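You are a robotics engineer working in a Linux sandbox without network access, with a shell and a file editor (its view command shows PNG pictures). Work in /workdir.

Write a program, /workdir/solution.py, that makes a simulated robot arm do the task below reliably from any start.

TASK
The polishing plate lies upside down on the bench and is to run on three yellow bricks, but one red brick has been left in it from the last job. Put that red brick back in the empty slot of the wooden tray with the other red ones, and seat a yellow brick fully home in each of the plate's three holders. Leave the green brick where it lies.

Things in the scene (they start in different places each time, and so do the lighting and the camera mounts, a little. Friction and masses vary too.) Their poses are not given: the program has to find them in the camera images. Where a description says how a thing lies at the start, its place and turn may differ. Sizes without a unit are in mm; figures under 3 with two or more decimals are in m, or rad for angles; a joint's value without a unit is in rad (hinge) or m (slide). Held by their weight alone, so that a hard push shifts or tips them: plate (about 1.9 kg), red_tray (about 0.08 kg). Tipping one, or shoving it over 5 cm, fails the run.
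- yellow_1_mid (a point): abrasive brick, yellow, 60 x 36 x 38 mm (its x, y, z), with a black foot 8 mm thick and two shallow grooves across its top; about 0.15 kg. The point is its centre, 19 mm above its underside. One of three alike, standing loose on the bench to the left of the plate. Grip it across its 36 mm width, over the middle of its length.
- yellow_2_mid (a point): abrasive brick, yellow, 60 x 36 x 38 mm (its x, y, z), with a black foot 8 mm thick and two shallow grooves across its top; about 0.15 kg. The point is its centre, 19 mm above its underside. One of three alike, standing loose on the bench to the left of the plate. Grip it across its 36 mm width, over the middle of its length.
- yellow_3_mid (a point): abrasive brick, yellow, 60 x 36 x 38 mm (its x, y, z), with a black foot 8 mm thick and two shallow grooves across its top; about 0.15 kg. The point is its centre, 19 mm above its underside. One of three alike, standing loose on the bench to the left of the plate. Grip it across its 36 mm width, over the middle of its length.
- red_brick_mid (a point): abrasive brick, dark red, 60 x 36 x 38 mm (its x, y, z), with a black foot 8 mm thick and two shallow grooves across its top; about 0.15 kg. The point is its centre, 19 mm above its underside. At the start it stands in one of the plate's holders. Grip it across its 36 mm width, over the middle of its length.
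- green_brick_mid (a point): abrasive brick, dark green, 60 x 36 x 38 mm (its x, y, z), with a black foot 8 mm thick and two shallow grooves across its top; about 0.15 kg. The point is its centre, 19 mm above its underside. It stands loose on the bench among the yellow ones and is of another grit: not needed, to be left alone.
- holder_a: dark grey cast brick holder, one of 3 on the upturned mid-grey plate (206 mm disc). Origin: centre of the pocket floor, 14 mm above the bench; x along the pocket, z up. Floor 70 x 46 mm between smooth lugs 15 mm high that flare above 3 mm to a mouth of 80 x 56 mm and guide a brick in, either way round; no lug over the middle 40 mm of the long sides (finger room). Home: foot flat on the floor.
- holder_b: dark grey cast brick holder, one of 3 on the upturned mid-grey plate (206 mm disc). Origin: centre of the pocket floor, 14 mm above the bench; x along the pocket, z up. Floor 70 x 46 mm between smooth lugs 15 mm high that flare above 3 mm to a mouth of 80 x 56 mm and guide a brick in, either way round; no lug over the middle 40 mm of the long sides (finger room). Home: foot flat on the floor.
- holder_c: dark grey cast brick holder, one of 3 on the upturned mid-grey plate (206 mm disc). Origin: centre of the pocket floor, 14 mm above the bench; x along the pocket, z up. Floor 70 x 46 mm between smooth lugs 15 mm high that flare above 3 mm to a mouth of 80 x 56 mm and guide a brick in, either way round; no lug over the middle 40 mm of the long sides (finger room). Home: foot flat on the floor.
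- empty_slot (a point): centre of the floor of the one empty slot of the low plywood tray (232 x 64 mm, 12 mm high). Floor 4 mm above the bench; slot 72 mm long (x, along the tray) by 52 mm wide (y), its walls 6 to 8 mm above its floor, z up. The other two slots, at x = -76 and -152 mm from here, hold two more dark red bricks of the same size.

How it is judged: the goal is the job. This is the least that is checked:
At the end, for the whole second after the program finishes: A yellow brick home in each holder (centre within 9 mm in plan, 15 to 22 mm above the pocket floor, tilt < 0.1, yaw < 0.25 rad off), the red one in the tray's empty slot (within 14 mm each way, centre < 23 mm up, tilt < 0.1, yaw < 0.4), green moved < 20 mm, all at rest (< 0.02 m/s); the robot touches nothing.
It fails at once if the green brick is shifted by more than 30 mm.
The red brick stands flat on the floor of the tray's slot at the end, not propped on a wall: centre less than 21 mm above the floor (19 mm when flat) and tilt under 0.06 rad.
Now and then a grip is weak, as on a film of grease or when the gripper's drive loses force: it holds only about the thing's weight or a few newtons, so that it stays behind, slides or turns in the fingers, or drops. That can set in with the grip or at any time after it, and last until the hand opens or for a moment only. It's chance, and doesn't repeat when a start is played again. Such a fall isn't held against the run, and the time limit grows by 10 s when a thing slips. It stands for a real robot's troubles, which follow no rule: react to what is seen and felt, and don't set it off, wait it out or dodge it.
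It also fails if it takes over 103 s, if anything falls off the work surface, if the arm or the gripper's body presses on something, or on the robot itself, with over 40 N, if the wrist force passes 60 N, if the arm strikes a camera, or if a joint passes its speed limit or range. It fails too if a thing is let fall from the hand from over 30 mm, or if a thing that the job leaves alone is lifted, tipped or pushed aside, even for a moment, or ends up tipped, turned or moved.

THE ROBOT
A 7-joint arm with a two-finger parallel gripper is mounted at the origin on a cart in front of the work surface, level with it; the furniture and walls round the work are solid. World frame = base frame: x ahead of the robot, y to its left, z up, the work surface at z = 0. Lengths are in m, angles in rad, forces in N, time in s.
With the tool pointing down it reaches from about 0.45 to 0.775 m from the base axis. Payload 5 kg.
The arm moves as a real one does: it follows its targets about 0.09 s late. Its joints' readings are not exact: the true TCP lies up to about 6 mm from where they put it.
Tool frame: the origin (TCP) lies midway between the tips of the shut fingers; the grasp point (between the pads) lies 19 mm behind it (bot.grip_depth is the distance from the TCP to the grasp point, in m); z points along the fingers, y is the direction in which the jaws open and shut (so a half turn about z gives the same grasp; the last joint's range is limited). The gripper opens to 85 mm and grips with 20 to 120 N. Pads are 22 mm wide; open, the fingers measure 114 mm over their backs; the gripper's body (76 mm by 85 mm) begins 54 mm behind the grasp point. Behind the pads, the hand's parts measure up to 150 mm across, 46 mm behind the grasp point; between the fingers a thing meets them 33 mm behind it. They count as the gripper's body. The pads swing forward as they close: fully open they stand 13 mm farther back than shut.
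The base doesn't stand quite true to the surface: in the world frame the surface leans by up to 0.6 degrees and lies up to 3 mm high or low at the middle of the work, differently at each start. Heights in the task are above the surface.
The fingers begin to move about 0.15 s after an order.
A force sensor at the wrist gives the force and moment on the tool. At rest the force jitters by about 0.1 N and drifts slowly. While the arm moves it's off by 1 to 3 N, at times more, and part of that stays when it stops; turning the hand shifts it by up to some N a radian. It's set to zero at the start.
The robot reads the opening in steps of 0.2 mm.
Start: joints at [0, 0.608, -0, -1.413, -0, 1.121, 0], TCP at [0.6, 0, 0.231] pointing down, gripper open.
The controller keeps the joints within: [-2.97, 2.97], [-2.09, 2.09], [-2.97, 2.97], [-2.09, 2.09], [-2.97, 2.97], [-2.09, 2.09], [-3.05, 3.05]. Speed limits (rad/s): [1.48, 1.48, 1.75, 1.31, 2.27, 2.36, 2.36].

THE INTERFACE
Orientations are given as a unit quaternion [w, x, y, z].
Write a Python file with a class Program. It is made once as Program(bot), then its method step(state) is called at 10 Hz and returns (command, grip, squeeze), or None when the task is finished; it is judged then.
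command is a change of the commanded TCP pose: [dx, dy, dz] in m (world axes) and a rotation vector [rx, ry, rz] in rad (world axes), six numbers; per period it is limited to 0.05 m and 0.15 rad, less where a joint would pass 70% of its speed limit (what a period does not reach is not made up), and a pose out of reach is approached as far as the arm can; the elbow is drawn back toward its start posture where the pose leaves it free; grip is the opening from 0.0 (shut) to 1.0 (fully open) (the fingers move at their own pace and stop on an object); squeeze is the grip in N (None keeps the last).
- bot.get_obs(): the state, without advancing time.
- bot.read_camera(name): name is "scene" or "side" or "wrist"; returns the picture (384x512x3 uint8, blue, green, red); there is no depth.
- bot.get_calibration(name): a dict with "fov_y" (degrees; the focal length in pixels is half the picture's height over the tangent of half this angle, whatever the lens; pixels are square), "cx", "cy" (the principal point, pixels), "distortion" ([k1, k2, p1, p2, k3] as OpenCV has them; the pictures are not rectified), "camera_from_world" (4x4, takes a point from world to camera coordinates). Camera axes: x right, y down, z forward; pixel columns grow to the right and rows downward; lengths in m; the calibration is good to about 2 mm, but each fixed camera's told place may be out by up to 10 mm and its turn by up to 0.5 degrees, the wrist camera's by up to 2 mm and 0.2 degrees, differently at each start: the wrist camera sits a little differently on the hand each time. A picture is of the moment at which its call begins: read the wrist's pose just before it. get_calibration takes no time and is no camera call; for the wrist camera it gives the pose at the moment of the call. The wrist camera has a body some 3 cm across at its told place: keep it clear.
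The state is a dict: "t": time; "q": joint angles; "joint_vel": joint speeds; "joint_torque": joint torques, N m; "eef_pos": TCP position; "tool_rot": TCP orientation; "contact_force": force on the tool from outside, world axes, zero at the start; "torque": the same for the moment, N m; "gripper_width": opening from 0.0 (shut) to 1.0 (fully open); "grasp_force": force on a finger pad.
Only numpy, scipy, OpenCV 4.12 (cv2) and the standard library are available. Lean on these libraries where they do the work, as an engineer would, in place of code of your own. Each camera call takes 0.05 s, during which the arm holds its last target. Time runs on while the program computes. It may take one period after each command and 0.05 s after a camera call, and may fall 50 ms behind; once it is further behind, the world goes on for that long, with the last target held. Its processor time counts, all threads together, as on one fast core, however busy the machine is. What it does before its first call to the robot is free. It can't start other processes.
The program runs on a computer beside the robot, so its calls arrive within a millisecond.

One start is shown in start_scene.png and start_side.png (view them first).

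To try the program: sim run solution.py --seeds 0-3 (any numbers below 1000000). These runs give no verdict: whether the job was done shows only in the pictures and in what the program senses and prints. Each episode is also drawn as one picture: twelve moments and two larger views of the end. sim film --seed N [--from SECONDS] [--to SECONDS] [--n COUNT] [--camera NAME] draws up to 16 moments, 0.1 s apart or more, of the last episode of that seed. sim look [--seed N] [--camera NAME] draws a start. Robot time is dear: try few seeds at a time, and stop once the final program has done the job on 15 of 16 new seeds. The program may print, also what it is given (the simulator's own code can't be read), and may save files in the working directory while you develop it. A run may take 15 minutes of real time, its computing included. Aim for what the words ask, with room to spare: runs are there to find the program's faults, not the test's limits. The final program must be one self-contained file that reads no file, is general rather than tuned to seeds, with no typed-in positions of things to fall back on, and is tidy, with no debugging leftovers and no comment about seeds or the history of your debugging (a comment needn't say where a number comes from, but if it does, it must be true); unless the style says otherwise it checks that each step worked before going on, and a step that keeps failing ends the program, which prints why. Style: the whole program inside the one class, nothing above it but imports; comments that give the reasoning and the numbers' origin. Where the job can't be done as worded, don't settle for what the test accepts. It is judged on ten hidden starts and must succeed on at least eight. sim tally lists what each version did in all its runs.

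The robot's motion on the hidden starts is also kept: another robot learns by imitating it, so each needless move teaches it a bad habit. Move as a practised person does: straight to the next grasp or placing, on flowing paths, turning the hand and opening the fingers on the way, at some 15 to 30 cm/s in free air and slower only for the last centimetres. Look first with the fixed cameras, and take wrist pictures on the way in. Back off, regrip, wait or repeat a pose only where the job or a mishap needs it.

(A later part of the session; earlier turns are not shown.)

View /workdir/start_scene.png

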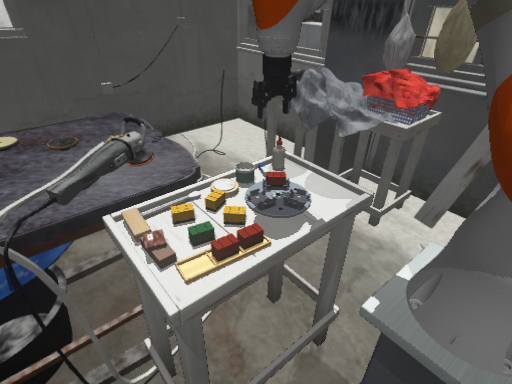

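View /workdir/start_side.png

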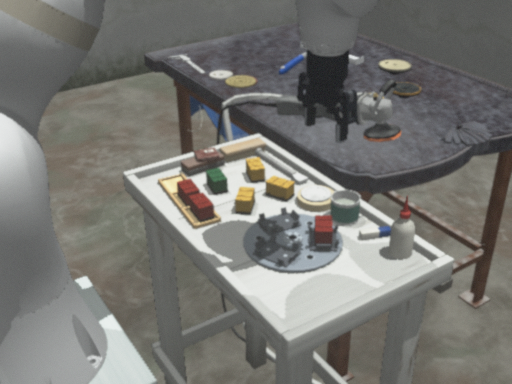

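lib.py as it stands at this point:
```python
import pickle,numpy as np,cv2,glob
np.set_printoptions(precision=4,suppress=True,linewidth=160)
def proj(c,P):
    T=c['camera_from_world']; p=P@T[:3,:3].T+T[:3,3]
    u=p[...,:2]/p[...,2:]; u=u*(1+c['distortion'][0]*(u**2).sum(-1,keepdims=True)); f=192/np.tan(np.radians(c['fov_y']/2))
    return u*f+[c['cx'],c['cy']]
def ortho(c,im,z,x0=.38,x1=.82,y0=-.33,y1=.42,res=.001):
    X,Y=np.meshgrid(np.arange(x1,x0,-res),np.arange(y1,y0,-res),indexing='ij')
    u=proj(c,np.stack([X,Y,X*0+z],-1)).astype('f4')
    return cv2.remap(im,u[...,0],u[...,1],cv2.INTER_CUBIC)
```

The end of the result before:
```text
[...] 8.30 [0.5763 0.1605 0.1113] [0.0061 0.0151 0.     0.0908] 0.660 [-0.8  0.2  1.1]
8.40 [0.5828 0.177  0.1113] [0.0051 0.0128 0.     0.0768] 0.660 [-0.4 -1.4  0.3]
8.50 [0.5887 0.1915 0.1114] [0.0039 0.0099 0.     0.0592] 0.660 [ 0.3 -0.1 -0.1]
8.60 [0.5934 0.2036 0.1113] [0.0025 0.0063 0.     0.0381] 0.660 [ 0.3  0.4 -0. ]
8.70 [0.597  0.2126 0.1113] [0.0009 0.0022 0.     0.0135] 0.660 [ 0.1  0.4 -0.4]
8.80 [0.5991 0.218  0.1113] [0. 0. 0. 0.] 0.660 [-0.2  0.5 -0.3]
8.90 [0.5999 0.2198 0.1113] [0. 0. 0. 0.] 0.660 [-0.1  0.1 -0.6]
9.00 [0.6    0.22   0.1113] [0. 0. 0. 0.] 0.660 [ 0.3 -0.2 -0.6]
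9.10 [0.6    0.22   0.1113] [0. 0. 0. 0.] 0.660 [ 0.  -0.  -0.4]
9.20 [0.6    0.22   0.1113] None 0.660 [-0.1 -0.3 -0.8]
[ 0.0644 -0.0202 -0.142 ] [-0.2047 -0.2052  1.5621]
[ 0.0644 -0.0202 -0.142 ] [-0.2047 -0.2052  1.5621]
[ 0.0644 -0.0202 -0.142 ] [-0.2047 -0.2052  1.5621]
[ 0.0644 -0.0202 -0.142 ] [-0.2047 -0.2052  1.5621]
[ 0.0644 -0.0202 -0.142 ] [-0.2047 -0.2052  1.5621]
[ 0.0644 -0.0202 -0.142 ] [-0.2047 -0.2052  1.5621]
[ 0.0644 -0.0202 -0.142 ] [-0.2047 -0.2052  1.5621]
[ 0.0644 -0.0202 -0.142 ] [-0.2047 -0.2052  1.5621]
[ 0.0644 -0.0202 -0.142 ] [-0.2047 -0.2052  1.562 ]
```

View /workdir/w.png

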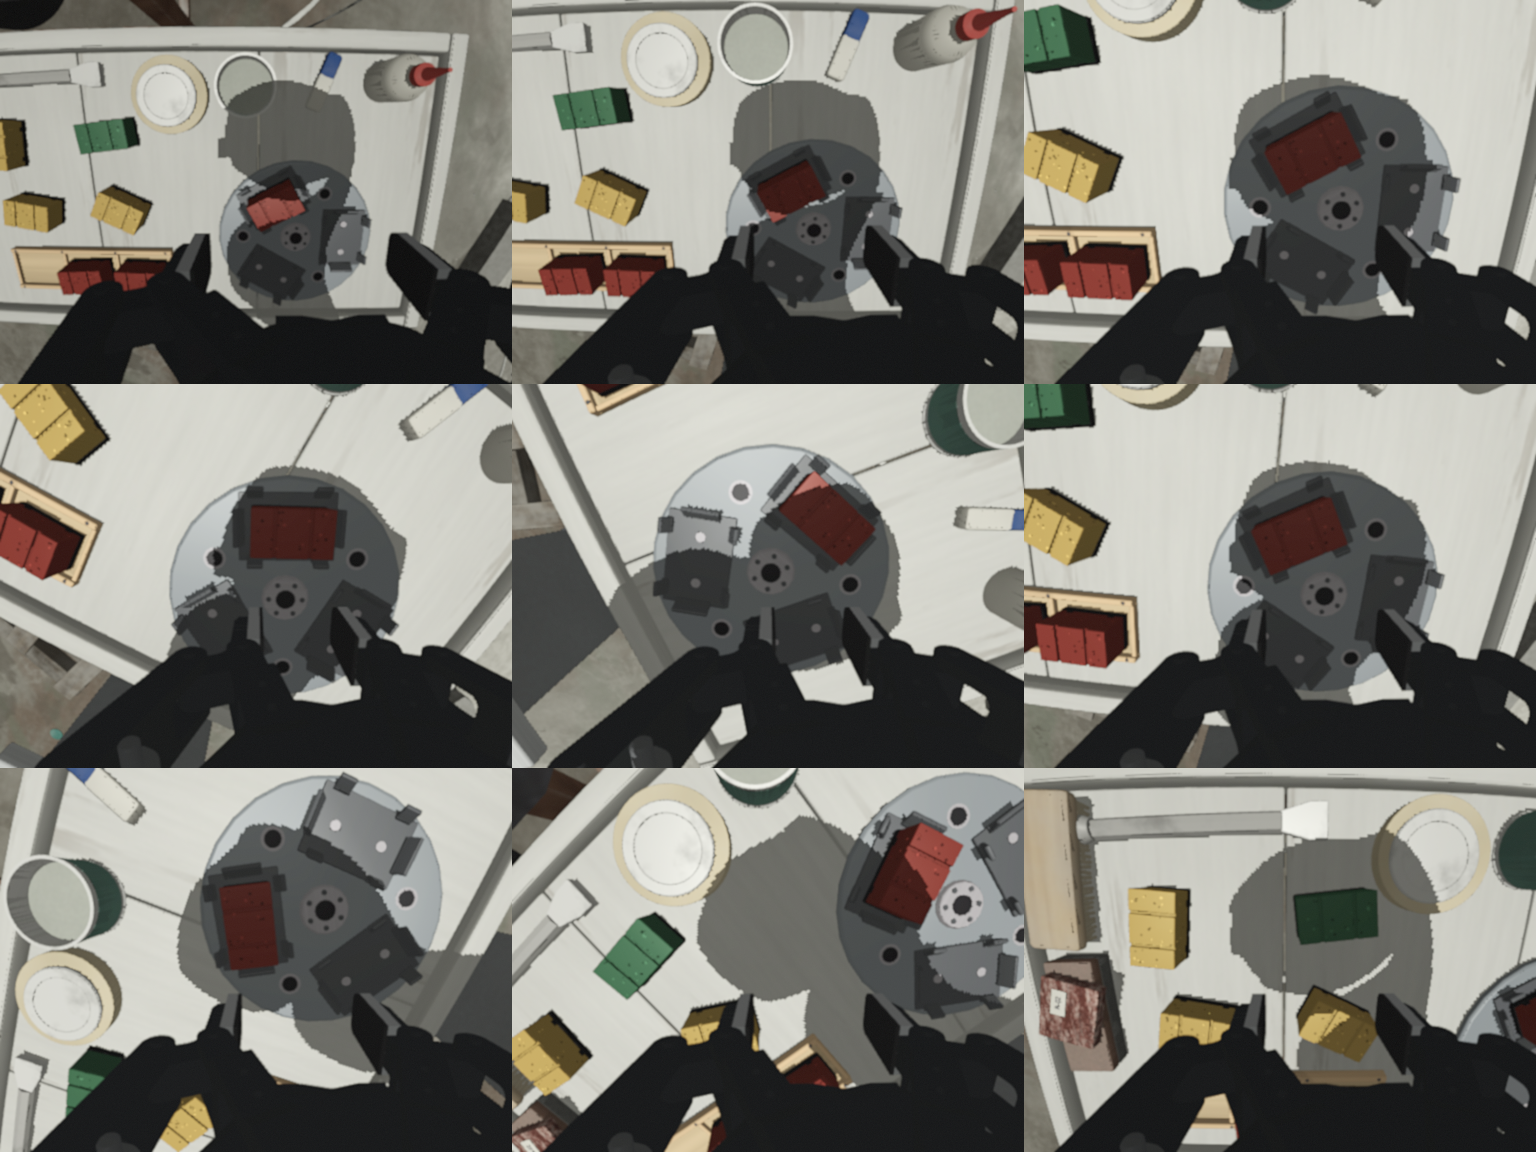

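```bash
cd /workdir; cat > pl.py <<'E'
from lib import *
from scipy.optimize import least_squares
from scipy import ndimage as ni
def model(g):
    zh,zo,zb,ro,rb,hb=g; P=[[0,0,zh]]; S=[-1]
    for k in range(3):
        a=k*2*np.pi/3; u=np.array([np.cos(a),np.sin(a),0]); v=np.array([-u[1],u[0],0]); z=np.array([0,0,1.])
        P+=[-ro*u+zo*z, rb*u+hb*v+zb*z, rb*u-hb*v+zb*z]; S+=[-1,1,1]
    return np.array(P),np.array(S)
def world(P,x):
    c,s=np.cos(x[3]),np.sin(x[3]); return P@np.array([[c,s,0],[-s,c,0],[0,0,1]])+x[:3]
g0=np.array([.012,.010,.014,.070,.062,.020])
def coarse(c,im):
    o=np.log(ortho(c,im,.012,.38,.72,-.25,.2,.002).mean(2)+5).astype('f4')
    def top(r,op): return cv2.GaussianBlur(cv2.morphologyEx(o,op,cv2.getStructuringElement(cv2.MORPH_ELLIPSE,(r,r))),(0,0),1.2)
    dk=np.minimum(top(11,cv2.MORPH_BLACKHAT),.5); br=np.minimum(top(7,cv2.MORPH_TOPHAT),.2)
    P,S=model(g0); best=(0,)
    I=np.argwhere(dk>.3)
    for a in np.radians(np.arange(0,120,2)):
        W=world(P,[0,0,0,a]); sc=0
        for w,s in zip(W,S): sc=sc+ni.map_coordinates(dk if s<0 else br,(I-w[:2]/.002).T,order=1)
        k=sc.argmax()
        if sc[k]>best[0]: best=(sc[k],np.array([.72-I[k,0]*.002,.2-I[k,1]*.002,0,a]))
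    return best
def spots(c,im,x):
    P,S=model(g0); W=world(P,x); out=[]
    G=np.log(im.mean(2)+5).astype('f4'); g=np.arange(-24,25)*.0006
    X,Y=np.meshgrid(g,g,indexing='ij')
    for i,(w,s) in enumerate(zip(W,S)):
        u=proj(c,w+np.stack([X,Y,0*X],-1)).astype('f4'); p=cv2.remap(G,u[...,0],u[...,1],cv2.INTER_LINEAR)*s
        r=(.0072 if i==0 else .006) if s<0 else .0045
        yy,xx=np.mgrid[-18:19,-18:19]*.0006; t=np.clip((r-np.hypot(xx,yy))/.002+.5,0,1).astype('f4'); m=(np.hypot(xx,yy)<r+.003).astype('f4')
        n=cv2.matchTemplate(p,t,cv2.TM_CCOEFF_NORMED,mask=m); n=np.nan_to_num(n); a,b=np.unravel_index(n.argmax(),n.shape)
        if n[a,b]>.88 and 0<a<12 and 0<b<12:
            da=.5*(n[a-1,b]-n[a+1,b])/(n[a-1,b]-2*n[a,b]+n[a+1,b]); db=.5*(n[a,b-1]-n[a,b+1])/(n[a,b-1]-2*n[a,b]+n[a,b+1])
            out.append((i,proj(c,w+[(a+da-6)*.0006,(b+db-6)*.0006,0]),n[a,b]))
    return out
d,log=pickle.load(open('data/probe.pkl','rb'))
x=coarse(d[0][1],d[0][3])[1]; print(x)
obs=[(v[1],spots(v[1],v[3],x)) for v in d[:8]]
print([[(i,round(float(n),2)) for i,_,n in o] for c,o in obs])
from scipy.spatial.transform import Rotation as R
def res(p):
    g=np.r_[p[4:6],.014,p[6:9]]; W=world(model(g)[0],p[:4]); r=[]
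    E=np.eye(4); E[:3,:3]=R.from_rotvec(p[12:15]).as_matrix(); E[:3,3]=p[9:12]
    for c,o in obs:
        c=dict(c,camera_from_world=E@c['camera_from_world'])
        for i,u,_ in o: r+=list(proj(c,W[i])-u)
    return np.r_[r,p[9:12]/.002*.3,p[12:15]/.003*.3]
s=least_squares(res,np.r_[x,g0[[0,1,3,4,5]],np.zeros(6)],x_scale=.001); print(s.x*1000,np.std(s.fun))
for k in range(8):
    v=pickle.load(open(f'data/start_{k}.pkl','rb'))[2]; sc,x=coarse(v[1],v[3]); o=spots(v[1],v[3],x)
    P=model(np.r_[s.x[4:6],.014,s.x[6:9]])[0]
    f=least_squares(lambda p:np.ravel([proj(v[1],world(P,p)[i])-u for i,u,_ in o]),x); print(round(sc,2),len(o),f.x,f.fun.std().round(2))
E
python3 pl.py
```

```text
[ 0.5    -0.028   0.      0.5236]
Traceback (most recent call last):
  File "/workdir/pl.py", line 40, in <module>
    obs=[(v[1],spots(v[1],v[3],x)) for v in d[:8]]
               ~~~~~^^^^^^^^^^^^^
  File "/workdir/pl.py", line 33, in spots
    n=cv2.matchTemplate(p,t,cv2.TM_CCOEFF_NORMED,mask=m); n=np.nan_to_num(n); a,b=np.unravel_index(n.argmax(),n.shape)
cv2.error: OpenCV(4.12.0) /io/opencv/modules/imgproc/src/templmatch.cpp:1168: error: (-215:Assertion failed) (depth == CV_8U || depth == CV_32F) && type == _templ.type() && _img.dims() <= 2 in function 'matchTemplate'
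```

```bash
cd /workdir; sed -i 's/cv2.INTER_LINEAR)\*s/cv2.INTER_LINEAR)*int(s)/' pl.py; python3 pl.py
```

```text
[ 0.5    -0.028   0.      0.5236]
[[(0, 0.98), (1, 0.96), (5, 0.97), (6, 0.97), (7, 0.98), (8, 0.97), (9, 0.97)], [(0, 0.98), (1, 0.97), (5, 0.97), (6, 0.98)], [(5, 0.98), (6, 0.99)], [(6, 0.99)], [(1, 0.99), (5, 0.98)], [(1, 0.98), (5, 0.98), (8, 0.99)], [(0, 0.94), (1, 0.97), (4, 0.96), (5, 0.99), (6, 0.99), (7, 0.98), (8, 0.95), (9, 0.98)], [(5, 0.99), (7, 0.98), (8, 0.98)]]
[503.0833 -30.7605   0.9052 511.1471  15.7449  10.0782  69.5911  61.7546  19.879    0.4597   0.6806   0.1803  -1.2845  -2.097    3.1179] 0.1789001422762235
2.81 6 [0.5213 0.0313 0.0058 0.7156] 0.1
2.92 7 [ 0.5087 -0.0257  0.0028  1.6152] 0.07
2.95 7 [ 0.5021 -0.03    0.0021  0.5082] 0.12
2.91 7 [0.5215 0.0244 0.007  1.1446] 0.08
2.91 7 [ 0.5175 -0.0182  0.0015  0.7401] 0.1
2.87 7 [ 0.5309 -0.0113  0.0068  1.5486] 0.16
2.91 5 [ 0.5226 -0.0218  0.0089  1.3003] 0.1
3.04 6 [ 0.5119 -0.046   0.0053  0.3636] 0.28
```

```bash
cd /workdir; cat > solution.py <<'E'
from itertools import permutations, product
from types import SimpleNamespace

import cv2
import numpy as np
from scipy.ndimage import map_coordinates
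from scipy.optimize import least_squares
from scipy.spatial.transform import Rotation


class Program:
    DT = 0.1
    UP = np.array([0.0, 0.0, 1.0])
    DOWNWARD = Rotation.from_rotvec([np.pi, 0, 0])

    BRICK = np.array([0.030, 0.018, 0.019])
    BRICK_PAINT = (np.array([0, 0, 0.004]), np.array([0.030, 0.018, 0.015]))
    TRAY_BOX = (np.array([-0.076, 0, 0.002]), np.array([0.116, 0.032, 0.006]))
    HOLDER_RADIUS = 0.062
    HOLDER_FLOOR = 0.014
    HUES = {"yellow": (43, 14), "red": (1, 14), "green": (140, 32), "wood": (38, 18)}

    STROKE = 0.085
    OPENING = 0.056
    SQUEEZE = 40.0
    TIP_BELOW_CENTRE = 0.008
    SPEED = 0.28
    ACCEL = 0.8
    LEVER = 0.23

    def __init__(self, bot):
        self.bot = bot
        self.job = self.work()
        self.opening = self.STROKE
        self.last = np.zeros(6)
        self.period = self.DT
        self.state = None
        self.released = None

    def step(self, state):
        if self.state is None:
            self.target, self.target_rot = self.hand(state)
        else:
            self.period = state["t"] - self.state["t"]
        self.state = state
        try:
            return next(self.job, None)
        except RuntimeError as reason:
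            print("Stopped:", reason)
            return None

    def say(self, *text):
        print(f"{self.state['t']:5.1f} s:", *text)

    # ------------------------------------------------------------------ geometry

    @staticmethod
    def hand(state):
        return np.array(state["eef_pos"]), Rotation.from_quat(state["tool_rot"], scalar_first=True)

    @staticmethod
    def turn(yaw):
        return Rotation.from_rotvec(np.multiply.outer(yaw, [0.0, 0.0, 1.0]))

    @staticmethod
    def yaw_of(rot):
        x = rot.apply([1, 0, 0])
        return np.arctan2(x[1], x[0])

    @staticmethod
    def tilt_of(rot):
        return np.arccos(np.clip(rot.as_matrix()[2, 2], -1, 1))

    @staticmethod
    def corners(centre, half):
        return centre + half * np.array(list(product((-1, 1), repeat=3)))

    # ------------------------------------------------------------------ pictures

    def look(self, name):
        cal = self.bot.get_calibration(name)
        state = self.bot.get_obs()
        image = self.bot.read_camera(name)
        pose = np.asarray(cal["camera_from_world"])
        view = SimpleNamespace(
            name=name, image=image, R=pose[:3, :3], t=pose[:3, 3], eye=-pose[:3, :3].T @ pose[:3, 3],
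            f=image.shape[0] / 2 / np.tan(np.radians(cal["fov_y"]) / 2),
            c=np.array([cal["cx"], cal["cy"]]), lens=cal["distortion"], hand=self.hand(state),
            hidden=np.zeros(image.shape[:2], np.uint8), maps={})
        hsv = cv2.cvtColor(cv2.GaussianBlur(image.astype(np.float32), (0, 0), 0.6), cv2.COLOR_BGR2HSV)
        view.hue, view.value = hsv[..., 0], hsv[..., 2]
        view.saturation = hsv[..., 1] * view.value / (view.value + 8)
        if name == "wrist":
            self.hide_fingers(view, state["gripper_width"] * self.STROKE)
        return view

    def hide_fingers(self, view, width):
        p, rot = view.hand
        back = 0.013 * (width / self.STROKE) ** 2
        parts = [([0, 0, -0.088], [0.036, 0.040, 0.010])]
        for side in (-1, 1):
            parts.append(([0, side * (width / 2 + 0.006), -0.019 - back], [0.012, 0.007, 0.020]))
            parts.append(([0, side * (width / 2 + 0.016), -0.055 - back], [0.020, 0.018, 0.016]))
            parts.append(([0, side * 0.045, -0.075], [0.020, 0.030, 0.012]))
        for centre, half in parts:
            self.fill(view.hidden, view, p + rot.apply(self.corners(centre, half)), 3)

    def fill(self, mask, view, points, margin):
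        hull = cv2.convexHull(np.clip(self.project(view, points), -2000, 2000).round().astype(np.int32))
        cv2.fillConvexPoly(mask, hull, 1)
        cv2.polylines(mask, [hull], True, 1, 2 * margin)

    @staticmethod
    def project(view, points):
        cam = points @ view.R.T + view.t
        xy = cam[..., :2] / np.maximum(cam[..., 2:], 0.01)
        r2 = np.minimum(xy[..., :1] ** 2 + xy[..., 1:] ** 2, 2.0)
        k1, k2, _, _, k3 = view.lens
        return view.c + view.f * xy * (1 + r2 * (k1 + r2 * (k2 + r2 * k3)))

    @staticmethod
    def sample(image, pixels, outside=0.0, order=1):
        return map_coordinates(image, [pixels[..., 1], pixels[..., 0]], order=order, cval=outside)

    def paint(self, view, colour):
        if colour not in view.maps:
            hue, width = self.HUES[colour]
            off = np.abs(view.hue - hue)
            view.maps[colour] = view.saturation * np.clip(2 - np.minimum(off, 360 - off) / width * 1.4, 0, 1)
        return view.maps[colour]

    def outline(self, view, box, p, R, count):
        centre, half = box
        along = (np.arange(count) + 0.5) / count * 1.8 - 0.9
        eye = np.einsum("nij,ni->nj", R, view.eye - p) - centre
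        points, tangents, inner, on = [], [], [], []
        for i, j, k in ((0, 1, 2), (1, 2, 0), (2, 0, 1)):
            for sj, sk in product((-1, 1), repeat=2):
                edge = np.zeros((count, 3))
                edge[:, i], edge[:, j], edge[:, k] = along, sj, sk
                seen = [(s * eye[:, a] > half[a]) & ((a, s) != (2, -1)) for a, s in ((j, sj), (k, sk))]
                points.append(centre + half * edge)
                on.append(seen[0] ^ seen[1])
                inner.append(centre + half * np.where(seen[0][:, None], sj * np.eye(3)[j], sk * np.eye(3)[k]))
        points, on, inner = np.array(points), np.array(on).T, np.stack(inner, 1)
        pose, edge = np.nonzero(on)
        local = points[edge]
        to_world = R[pose].transpose(0, 2, 1)
        pixels = self.project(view, local @ to_world + p[pose, None])
        face = self.project(view, inner[pose, edge][:, None] @ to_world + p[pose, None])[:, 0]
        span = pixels[:, -1] - pixels[:, 0]
        length = np.linalg.norm(span, axis=1) + 1e-9
        normal = span[:, ::-1] * [1, -1] / length[:, None]
        normal *= np.sign(np.sum(normal * (pixels[:, 0] - face), 1))[:, None]
        return pose, local, pixels, normal[:, None], length

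    def match(self, views, thing, p, R, reach=0.004):
        total = np.zeros(len(p))
        for view in views:
            pose, _, pixels, normal, length = self.outline(view, thing.box, p, R, 4)
            step = normal * (reach * view.f / np.linalg.norm(view.eye - p[pose], axis=1))[:, None, None]
            paint = self.paint(view, thing.colour)
            contrast = self.sample(paint, pixels - step) - self.sample(paint, pixels + step)
            contrast *= 1 - self.sample(view.hidden, pixels, 1, 0)
            total += np.bincount(pose, contrast.mean(1) * length, len(p)) / (np.bincount(pose, length, len(p)) + 1e-9)
        return total

    def edges(self, view, thing, p, rot, reach):
        _, local, pixels, normal, _ = self.outline(view, thing.box, p[None], rot.as_matrix()[None], thing.samples)
        normal = np.broadcast_to(normal, pixels.shape).reshape(-1, 2)
        local, pixels = local.reshape(-1, 3), pixels.reshape(-1, 2)
        n = max(3, int(reach * view.f / np.linalg.norm(view.eye - p)))
        steps = np.arange(-n - 2, n + 3)
        lines = pixels[:, None] + steps[:, None] * normal[:, None]
        profile = self.sample(self.paint(view, thing.colour), lines)
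        hidden = self.sample(view.hidden, lines, 1, 0) > 0
        if thing.colour == "wood":
            hidden |= self.sample(self.paint(view, "red"), lines) > 0.25
        fall = profile[:, :-2] - profile[:, 2:]
        best = 1 + np.argmax(fall[:, 1:-1] * np.exp(-0.5 * (steps[2:-2] / n) ** 2), 1)
        rows = np.arange(len(best))
        a, b, c = (fall[rows, best + k] for k in (-1, 0, 1))
        offset = steps[best + 1] + np.clip(0.5 * (c - a) / np.maximum(2 * b - a - c, 1e-6), -0.5, 0.5)
        open_ = ~hidden[:, n:n + 5].any(1)
        found = open_ & (b > 0.1) & ~hidden[rows, best] & ~hidden[rows, best + 2]
        return local[found], (pixels + offset[:, None] * normal)[found], normal[found], open_.sum()

    def fit(self, views, thing, spread, reach=0.010):
        spread = np.asarray(spread, float)

        def pose(x):
            return thing.p + thing.rot.apply(x[:3] * spread[:3]), thing.rot * Rotation.from_rotvec(x[3:] * spread[3:])

        def misses(x):
            p, rot = pose(x)
            R = rot.as_matrix()
            return np.concatenate([np.sum((self.project(view, local @ R.T + p) - pixels) * normal, 1)
                                   for view, (local, pixels, normal, _) in zip(views, found)])

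        x = np.zeros(6)
        for width, scale in ((reach, 4.0), (reach / 2, 1.5), (0.002, 0.8)):
            found = [self.edges(view, thing, *pose(x), width) for view in views]
            start, r0 = x, misses(x)
            if len(r0) < 8:
                return thing.p, thing.rot, 0.0, 0
            slope = np.array([(misses(x + 0.01 * e) - r0) / 0.01 for e in np.eye(6)]).T

            def cost(x):
                r = r0 + slope @ (x - start)
                return np.r_[0.5 * r / (1 + (r / scale) ** 2) ** 0.25, x]

            x = least_squares(cost, x, method="lm", max_nfev=70).x
        agree = np.sum(np.abs(misses(x)) < 1.2)
        return *pose(x), agree / max(1, sum(f[3] for f in found)), agree

    def update(self, views, thing, spread, reach=0.010):
        p, rot, share, count = self.fit(views, thing, spread, reach)
        good = share > 0.55 and count >= 12
        if good:
            thing.p, thing.rot = p, rot
        return good

    # ------------------------------------------------------------------ the plate

    def plate_marks(self):
        marks = [([0, 0, 0.016], 0.0072, -1)]
        for k in range(3):
            rot = self.turn(k * 2 * np.pi / 3)
            marks.append((rot.apply([-0.070, 0, 0.010]), 0.006, -1))
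            marks += [(rot.apply([self.HOLDER_RADIUS, y, self.HOLDER_FLOOR]), 0.0045, 1) for y in (-0.02, 0.02)]
        return [np.array(column) for column in zip(*marks)]

    def plan_view(self, view, centre, step, n):
        axis = np.arange(-n, n + 1) * step
        grid = np.stack(np.meshgrid(axis, axis, [0.0], indexing="ij"), -1)[:, :, 0]
        return np.log(self.sample(view.value, self.project(view, centre + grid), 100.0) + 5)

    def find_plate(self, view):
        step, n = 0.002, 130
        centre = np.array([*self.target[:2], 0.012])
        plan = self.plan_view(view, centre, step, n)
        spots = {}
        for sign, operation, size, cap in ((-1, cv2.MORPH_BLACKHAT, 11, 0.5), (1, cv2.MORPH_TOPHAT, 7, 0.2)):
            disc = cv2.getStructuringElement(cv2.MORPH_ELLIPSE, (size, size))
            spots[sign] = np.minimum(cv2.GaussianBlur(cv2.morphologyEx(plan, operation, disc), (0, 0), 1.2), cap)
        hubs = np.argwhere(spots[-1] > 0.3)
        angles = np.radians(np.arange(0, 120, 2))
        places, _, signs = self.plate_marks()
        score = sum(map_coordinates(spots[sign], (hubs[:, None] + self.turn(angles).apply(place)[:, :2] / step).T,
                                    order=1) for place, sign in zip(places, signs))
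        if score.size:
            angle, hub = np.unravel_index(score.argmax(), score.shape)
            self.plate = SimpleNamespace(p=np.r_[centre[:2] + (hubs[hub] - n) * step, 0], rot=self.turn(angles[angle]))
            if self.update_plate(view, 0.010) >= 4:
                return
        raise RuntimeError("the plate is not to be seen")

    def update_plate(self, view, spread=0.002):
        step, n, reach = 0.0006, 18, 10
        radii = np.hypot(*np.mgrid[-n:n + 1, -n:n + 1]) * step
        places, pixels = [], []
        for place, radius, sign in zip(*self.plate_marks()):
            centre = self.plate.p + self.plate.rot.apply(place)
            if self.sample(view.hidden, self.project(view, centre[None]), 1, 0)[0]:
                continue
            disc = np.clip((radius - radii) / 0.002 + 0.5, 0, 1) * sign
            score = np.nan_to_num(cv2.matchTemplate(
                self.plan_view(view, centre, step, n + reach), disc.astype(np.float32), cv2.TM_CCOEFF_NORMED,
                mask=(radii < radius + 0.003).astype(np.float32)), posinf=0)
            peak = np.array(np.unravel_index(score.argmax(), score.shape))
            if score.max() > 0.9 and 0 < peak.min() and peak.max() < 2 * reach:
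                a, b, c = np.array([[score[tuple(peak + k * e)] for e in np.eye(2, dtype=int)] for k in (-1, 0, 1)])
                shift = (peak - reach + 0.5 * (c - a) / (2 * b - a - c)) * step
                places.append(centre - self.plate.p)
                pixels.append(self.project(view, centre + [*shift, 0]))
        if len(places) < 2:
            return 0

        def cost(x):
            points = self.plate.p + x[:3] * spread + self.turn(x[3] * spread / 0.1).apply(places)
            return np.r_[(self.project(view, points) - pixels).ravel() / 0.4, x]

        result = least_squares(cost, np.zeros(4), loss="soft_l1")
        agree = np.sum(np.abs(result.fun[:-4]).reshape(-1, 2).max(1) < 2.5)
        if agree >= 2:
            self.plate.p = self.plate.p + result.x[:3] * spread
            self.plate.rot = self.turn(result.x[3] * spread / 0.1) * self.plate.rot
        return agree

    def seat(self, name):
        if name == "slot":
            return self.tray.p + self.BRICK[2] * self.UP, self.tray.rot
        rot = self.plate.rot * self.turn(name * 2 * np.pi / 3)
        centre = self.plate.p + rot.apply([self.HOLDER_RADIUS, 0, self.HOLDER_FLOOR + self.BRICK[2]])
        return centre, rot * self.turn(np.pi / 2)

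    # ------------------------------------------------------------------ first look

    def brick(self, colour, p=None, rot=None):
        return SimpleNamespace(colour=colour, p=p, rot=rot, box=self.BRICK_PAINT, samples=8, home=None, tries=0)

    def survey(self):
        scene, side, wrist = views = [self.look(name) for name in ("scene", "side", "wrist")]
        self.find_plate(wrist)
        seats = [self.seat(k) for k in range(3)]
        redness = [self.sample(self.paint(wrist, "red"), self.project(wrist, p + rot.apply(
            self.corners([0, 0, 0.012], self.BRICK / 3)))).mean() for p, rot in seats]
        self.red = self.brick("red", *seats[np.argmax(redness)])
        if not self.update([wrist], self.red, [0.004, 0.004, 0.001, 0, 0, 0.1]):
            raise RuntimeError("no red brick is to be seen in the plate")
        self.trims = {view.name: self.register(view) for view in (scene, side)}
        self.yellows = self.find_bricks(views, "yellow", 3)
        self.green, = self.find_bricks(views, "green", 1)
        self.find_tray(views)

    def register(self, view):
        _, _, pixels, normal, length = self.outline(
            view, self.red.box, self.red.p[None], self.red.rot.as_matrix()[None], 8)
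        shifts = np.mgrid[-14:14.1:0.5, -14:14.1:0.5].reshape(2, -1).T
        pixels = pixels + shifts[:, None, None]
        paint = self.paint(view, "red")
        contrast = self.sample(paint, pixels - normal) - self.sample(paint, pixels + normal)
        shift = shifts[np.argmax(contrast.mean(2) @ length)]
        view.c = view.c + shift
        return shift

    def bench_grid(self, z):
        grid = np.mgrid[0.36:0.80:0.006, -0.45:0.45:0.006, z:z + 1].reshape(3, -1).T
        return grid + self.plate.p[2] * self.UP

    def best_poses(self, views, thing, places, yaws, reach):
        p = np.repeat(places, len(yaws), 0)
        R = np.tile(self.turn(yaws).as_matrix(), (len(places), 1, 1))
        order = np.argsort(-self.match(views, thing, p, R, reach))
        return p[order], R[order]

    def find_bricks(self, views, colour, count):
        grid = self.bench_grid(self.BRICK[2])
        level = np.min([self.sample(cv2.blur(self.paint(view, colour), (7, 7)),
                                    self.project(view, grid + self.BRICK_PAINT[0])) for view in views[:2]], 0)
        places = grid[np.argsort(-level)[:110 * count]]
        p, R = self.best_poses(views, self.brick(colour), places, np.arange(10) * np.pi / 10, 0.005)
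        bricks = []
        while len(bricks) < count:
            if not len(p):
                raise RuntimeError(f"only {len(bricks)} of {count} {colour} bricks are to be seen")
            brick = self.brick(colour, p[0], Rotation.from_matrix(R[0]))
            brick.p, brick.rot, _, seen = self.fit(views, brick, [0.006, 0.006, 0.002, 0, 0, 0.2], 0.008)
            if seen >= 20:
                bricks.append(brick)
            apart = np.linalg.norm(p - p[0], axis=1) > 0.045
            p, R = p[apart], R[apart]
        return bricks

    def find_tray(self, views):
        self.tray = SimpleNamespace(colour="wood", box=self.TRAY_BOX, samples=20)
        grid = self.bench_grid(0.004)
        yaws = np.radians(np.arange(0, 360, 4))

        def level(colour, points):
            return np.min([self.sample(self.paint(view, colour), self.project(view, points)) for view in views[:2]], 0)

        places = grid[level("wood", grid) > 0.15]
        ahead = self.turn(yaws).apply([1, 0, 0])
        score = sum(np.minimum(level("red", places[:, None] + x * ahead + 0.026 * self.UP), 0.4)
                    for x in (-0.056, -0.076, -0.096, -0.132, -0.152, -0.172))
        place, yaw = np.unravel_index(np.argsort(-score, axis=None)[:300], score.shape)
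        if len(place):
            best = np.argmax(self.match(views, self.tray, places[place], self.turn(yaws[yaw]).as_matrix(), 0.005))
            self.tray.p, self.tray.rot = places[place[best]], self.turn(yaws[yaw[best]])
            self.tray.p, self.tray.rot, _, seen = self.fit(views, self.tray, [0.008, 0.008, 0.002, 0, 0, 0.08])
            if seen >= 30:
                return
        raise RuntimeError("the tray is not to be seen")

    # ------------------------------------------------------------------ motion

    def command(self, p, rot):
        move, spin = p - self.target, (rot * self.target_rot.inv()).as_rotvec()
        move *= min(1, 0.04 / (np.linalg.norm(move) + 1e-12))
        spin *= min(1, 0.145 / (np.linalg.norm(spin) + 1e-12))
        self.target, self.target_rot = self.target + move, Rotation.from_rotvec(spin) * self.target_rot
        self.last = np.r_[move, spin]
        return self.last, self.opening / self.STROKE, self.SQUEEZE

    def hold(self):
        return self.command(self.target, self.target_rot)

    def resync(self):
        if self.period > 0.17:
            return
        p, rot = self.hand(self.state)
        error = np.r_[p - self.target, (rot * self.target_rot.inv()).as_rotvec()] + 0.78 * self.last
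        for part, floor in ((slice(0, 3), 0.001), (slice(3, 6), 0.004)):
            size = np.linalg.norm(error[part]) + 1e-12
            error[part] *= 0.7 * max(0, 1 - (floor + 0.15 * np.linalg.norm(self.last[part])) / size)
        self.target = self.target + error[:3]
        self.target_rot = Rotation.from_rotvec(error[3:]) * self.target_rot

    def swing(self, rot):
        yaw = self.yaw_of(rot) - self.yaw_of(self.target_rot)
        return (rot * self.target_rot.inv() * self.turn(-yaw)).as_rotvec(), yaw

    def route(self, p, rot, height, end_speed):
        start = np.r_[self.target, 0, 0, 0]
        spin = (rot * self.target_rot.inv()).as_rotvec()
        end = np.r_[p, spin * self.LEVER]
        points = [start]
        for point, axis in ((start, self.target_rot), (end, rot)):
            if height > point[2] + 0.002:
                back = -axis.apply(self.UP)
                points.append(point + np.r_[back * (height - point[2]) / back[2], 0, 0, 0])
        points.append(end)
        path = [start[None]]
        u = np.linspace(0, 1, 25)[:, None]
        for k in range(1, len(points) - 1):
            corner, ends = points[k], []
            for other, share in ((k - 1, 0.75 if k == 1 else 0.5), (k + 1, 0.75 if k == len(points) - 2 else 0.5)):
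                leg = points[other] - corner
                ends.append(corner + leg * min(share, 0.048 / (np.linalg.norm(leg) + 1e-9)))
            path.append((1 - u) ** 2 * ends[0] + 2 * u * (1 - u) * corner + u ** 2 * ends[1])
        path = np.vstack(path + [end[None]])
        steps = np.diff(path, axis=0)
        size = np.maximum(np.linalg.norm(steps[:, :3], axis=1), np.linalg.norm(steps[:, 3:], axis=1))
        s = np.r_[0, np.cumsum(size + 1e-9)]
        fine = np.linspace(0, s[-1], max(20, int(s[-1] / 0.002)))
        path = np.array([np.interp(fine, s, column) for column in path.T]).T
        tangent = np.gradient(path[:, :3], fine, axis=0)
        bend = np.linalg.norm(np.gradient(tangent, fine, axis=0), axis=1)
        radial = np.abs(np.sum(tangent[:, :2] * path[:, :2], 1)) / np.linalg.norm(path[:, :2], axis=1)
        speed = np.minimum(np.sqrt(1.1 / (bend + 1e-6)), np.minimum(self.SPEED, 0.2 / (radial + 1e-6)))
        speed = np.minimum(speed, end_speed + 4.0 * (fine[-1] - fine))
        speed[0] = 0.01
        gain = 2 * self.ACCEL * np.abs(fine[:, None] - fine)
        speed = np.sqrt(np.min(speed ** 2 + gain, 1))
        times = np.r_[0, np.cumsum(2 * np.diff(fine) / (speed[1:] + speed[:-1]))]
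        ticks = np.linspace(0, times[-1], int(np.ceil(times[-1] / self.DT)) + 1)[1:]
        poses = np.array([np.interp(ticks, times, column) for column in path.T]).T
        return poses[:, :3], Rotation.from_rotvec(poses[:, 3:] / self.LEVER) * self.target_rot

    def travel(self, aim, height, watch, end_speed=0.04):
        goal, goal_rot = aim()
        places, rots = self.route(goal, goal_rot, height, end_speed)
        trim = np.zeros(6)
        for k in range(len(places)):
            self.resync()
            if watch(goal + trim[:3] - self.state["eef_pos"]):
                return False
            p, rot = aim()
            trim += (np.r_[p - goal, (rot * goal_rot.inv()).as_rotvec()] - trim) * max(0.5, 1 / (len(places) - k))
            yield self.command(places[k] + trim[:3], Rotation.from_rotvec(trim[3:]) * rots[k])
        return True

    # ------------------------------------------------------------------ the job

    def plan(self):
        bricks = [b for b in self.yellows if b.home is None]
        free = [k for k in range(3) if all(b.home != k for b in self.yellows)]
        first = [((self.red.p, self.red.rot), self.seat("slot"))] if self.red.home is None else []
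        seats = {k: self.seat(k) for k in free}
        best = (np.inf,)
        for order, holders in product(permutations(bricks), permutations(free)):
            stops = [stop for pair in first + [((b.p, b.rot), seats[k]) for b, k in zip(order, holders)] for stop in pair]
            places = np.array([self.target] + [p for p, _ in stops])
            bearing = np.arctan2(places[1:, 1], places[1:, 0])
            base = (np.array([self.yaw_of(rot) for _, rot in stops]) - bearing) % np.pi
            joint = base - np.pi * np.array(list(product((0, 1), repeat=len(stops))))
            yaws = joint + bearing
            turns = np.abs(np.diff(yaws, axis=1, prepend=self.yaw_of(self.target_rot)))
            ways = np.linalg.norm(np.diff(places[:, :2], axis=0), axis=1)
            cost = np.sum(np.maximum(ways, turns * self.LEVER) + 0.05 * turns
                          + 10 * ((np.abs(joint) > 2.3) | (turns > 2.6)), 1)
            if cost.min() < best[0]:
                job = (self.red, "slot") if first else (order[0], holders[0])
                best = (cost.min(), *job, *yaws[cost.argmin(), :2])
        return best[1:]

    def facing(self, rot, yaw):
        own = self.yaw_of(rot)
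        return self.turn(own + np.pi * np.round((yaw - own) / np.pi))

    def check_released(self):
        if self.released is None or self.state["eef_pos"][2] < self.released.p[2] + 0.025:
            return
        brick, self.released = self.released, None
        view = self.look("wrist")
        seen = self.update([view], brick, [0.004, 0.004, 0.004, 0.05, 0.05, 0.1])
        if brick.home != "slot":
            self.update_plate(view)
        p, rot = self.seat(brick.home)
        self.say("check", seen, rot.inv().apply(brick.p - p).round(4), self.tilt_of(brick.rot).round(3))

    def fetch(self, brick, yaw):
        shots = [0.075, 0.045]

        def aim():
            return brick.p - self.TIP_BELOW_CENTRE * self.UP, self.facing(brick.rot, yaw) * self.DOWNWARD

        def watch(left):
            self.check_released()
            if (len(shots) == 2 and np.linalg.norm(left[:2]) < 0.035 and left[2] > -0.13) or (len(shots) == 1 and -left[2] < 0.06):
                shots.pop(0)
                view = self.look("wrist")
                before = brick.p
                seen = self.update([view], brick, [0.005, 0.005, 0.002, 0, 0, 0.15])
                n = self.update_plate(view) if brick is self.red else 0
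                self.say("fetch look", seen, (brick.p - before).round(4), n, self.plate.p.round(4))

        self.opening = self.OPENING
        yield from self.travel(aim, 0.105, watch)
        self.opening = 0.0
        for _ in range(12):
            yield self.hold()
            if self.state["grasp_force"] > self.SQUEEZE / 2:
                break
        return abs(self.state["gripper_width"] * self.STROKE - 2 * self.BRICK[1]) < 0.003

    def carry(self, brick, home, yaw):
        p, rot = self.hand(self.state)
        held = SimpleNamespace(p=rot.inv().apply(brick.p - p) * [1, 0, 1], rot=self.DOWNWARD)
        start = p
        shots = ["hand", "way", "near"]

        def aim():
            p, rot = self.seat(home)
            rot = self.facing(rot, yaw) * held.rot.inv()
            return p + 0.004 * self.UP - rot.apply(held.p), rot

        def watch(left):
            if self.state["gripper_width"] * self.STROKE < 0.030:
                return True
            due = {"hand": self.state["eef_pos"][2] > start[2] + 0.02, "way": np.linalg.norm(left[:2]) < 0.10,
                   "near": np.linalg.norm(left[:2]) < 0.02}
            if shots and due[shots[0]]:
                shot = shots.pop(0)
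                view = self.look("wrist")
                p, rot = view.hand
                brick.p, brick.rot = p + rot.apply(held.p), rot * held.rot
                q, r, share, n = self.fit([view], brick, [0.004, 0.001, 0.004, 0, 0.1, 0])
                self.say(shot, "in hand", (rot.inv().apply(q - p) - held.p).round(4), (brick.rot.inv() * r).as_rotvec().round(3), round(share, 2), n)
                self.fill(view.hidden, view, q + r.apply(self.corners(0, self.BRICK)), 4)
                before = self.seat(home)[0]
                if shot != "hand":
                    n = self.update([view], self.tray, [0.003, 0.003, 0.002, 0, 0, 0.03]) if home == "slot" else self.update_plate(view)
                    self.say("   seat", n, (self.seat(home)[0] - before).round(4))

        if not (yield from self.travel(aim, self.plate.p[2] + 0.082, watch, 0.025)):
            raise RuntimeError("lost the brick")
        level = self.state["contact_force"][2]
        for _ in range(8):
            if self.state["contact_force"][2] - level > 3:
                break
            yield self.command(self.target - 0.0015 * self.UP, self.target_rot)
        p, rot = self.hand(self.state)
        brick.p, brick.rot = p + rot.apply(held.p), rot * held.rot
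        self.say("down", (brick.p - self.seat(home)[0]).round(4), self.state["contact_force"][2] - level)
        self.opening = self.OPENING
        yield self.command(p, self.target_rot)
        while self.state["gripper_width"] * self.STROKE < 0.040:
            yield self.hold()
        brick.home, self.released = home, brick

    def work(self):
        self.survey()
        while any(b.home is None for b in [self.red] + self.yellows):
            brick, home, pick_yaw, place_yaw = self.plan()
            if not (yield from self.fetch(brick, pick_yaw)):
                raise RuntimeError("missed")
            yield from self.carry(brick, home, place_yaw)
        goal = self.target + 0.09 * self.UP, self.target_rot
        yield from self.travel(lambda: goal, 0, lambda left: self.check_released())
E
cat > off.py <<'E'
from lib import *
import sys,time,importlib,solution
class Bot:
    def __init__(s,d): s.d={n:(c,o,im) for n,c,o,im in d}
    def get_calibration(s,n): return s.d[n][0]
    def get_obs(s): return s.d['wrist'][1]
    def read_camera(s,n): return s.d[n][2]
def draw(P,v,things,k=2):
    im=v.image.copy(); im[v.hidden>0]=im[v.hidden>0]//2+np.array([90,0,0],'u1'); im=cv2.resize(im,None,fx=k,fy=k,interpolation=cv2.INTER_CUBIC)
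    for t in things:
        px=P.outline(v,t.box,t.p[None],t.rot.as_matrix()[None],12)[2].reshape(-1,2)
        for u in px: cv2.circle(im,tuple(((u+.5)*k-.5).round().astype(int).tolist()),1,(255,0,255),-1)
    return im
if __name__=='__main__':
  rows=[]
  for k in range(8):
    d=pickle.load(open(f'data/start_{k}.pkl','rb')); P=solution.Program(Bot(d)); P.state=d[2][2]; P.target,P.target_rot=P.hand(P.state)
    t=time.process_time(); P.survey(); t1=time.process_time(); pl=P.plan(); t2=time.process_time(); print('%.2f %.2f'%(t1-t,t2-t1),P.trims,P.plate.p,P.tray.p,P.yaw_of(P.tray.rot).round(2),pl[2:])
    th=[P.red,P.green,P.tray]+P.yellows
    print('   ',[b.p.round(3) for b in P.yellows+[P.green]])
    r=[]
    for n in('scene','side','wrist'):
        v=P.look(n); v.c=v.c+P.trims.get(n,0); im=draw(P,v,th)
        r.append({'scene':im[280:620,220:700],'side':im[260:600,280:760],'wrist':cv2.resize(im[140:768,:886],(480,340))}[n])
    rows.append(np.hstack(r))
  cv2.imwrite('o.png',np.vstack(rows[:4])); cv2.imwrite('w.png',np.vstack(rows[4:]))
E
OMP_NUM_THREADS=1 python3 off.py
```

View /workdir/o.png

```text
Traceback (most recent call last):
  File "/workdir/off.py", line 18, in <module>
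    t=time.process_time(); P.survey(); t1=time.process_time(); pl=P.plan(); t2=time.process_time(); print('%.2f %.2f'%(t1-t,t2-t1),P.trims,P.plate.p,P.tray.p,P.yaw_of(P.tray.rot).round(2),pl[2:])
                           ~~~~~~~~^^
  File "/workdir/solution.py", line 310, in survey
    raise RuntimeError("no red brick is to be seen in the plate")
RuntimeError: no red brick is to be seen in the plate
```

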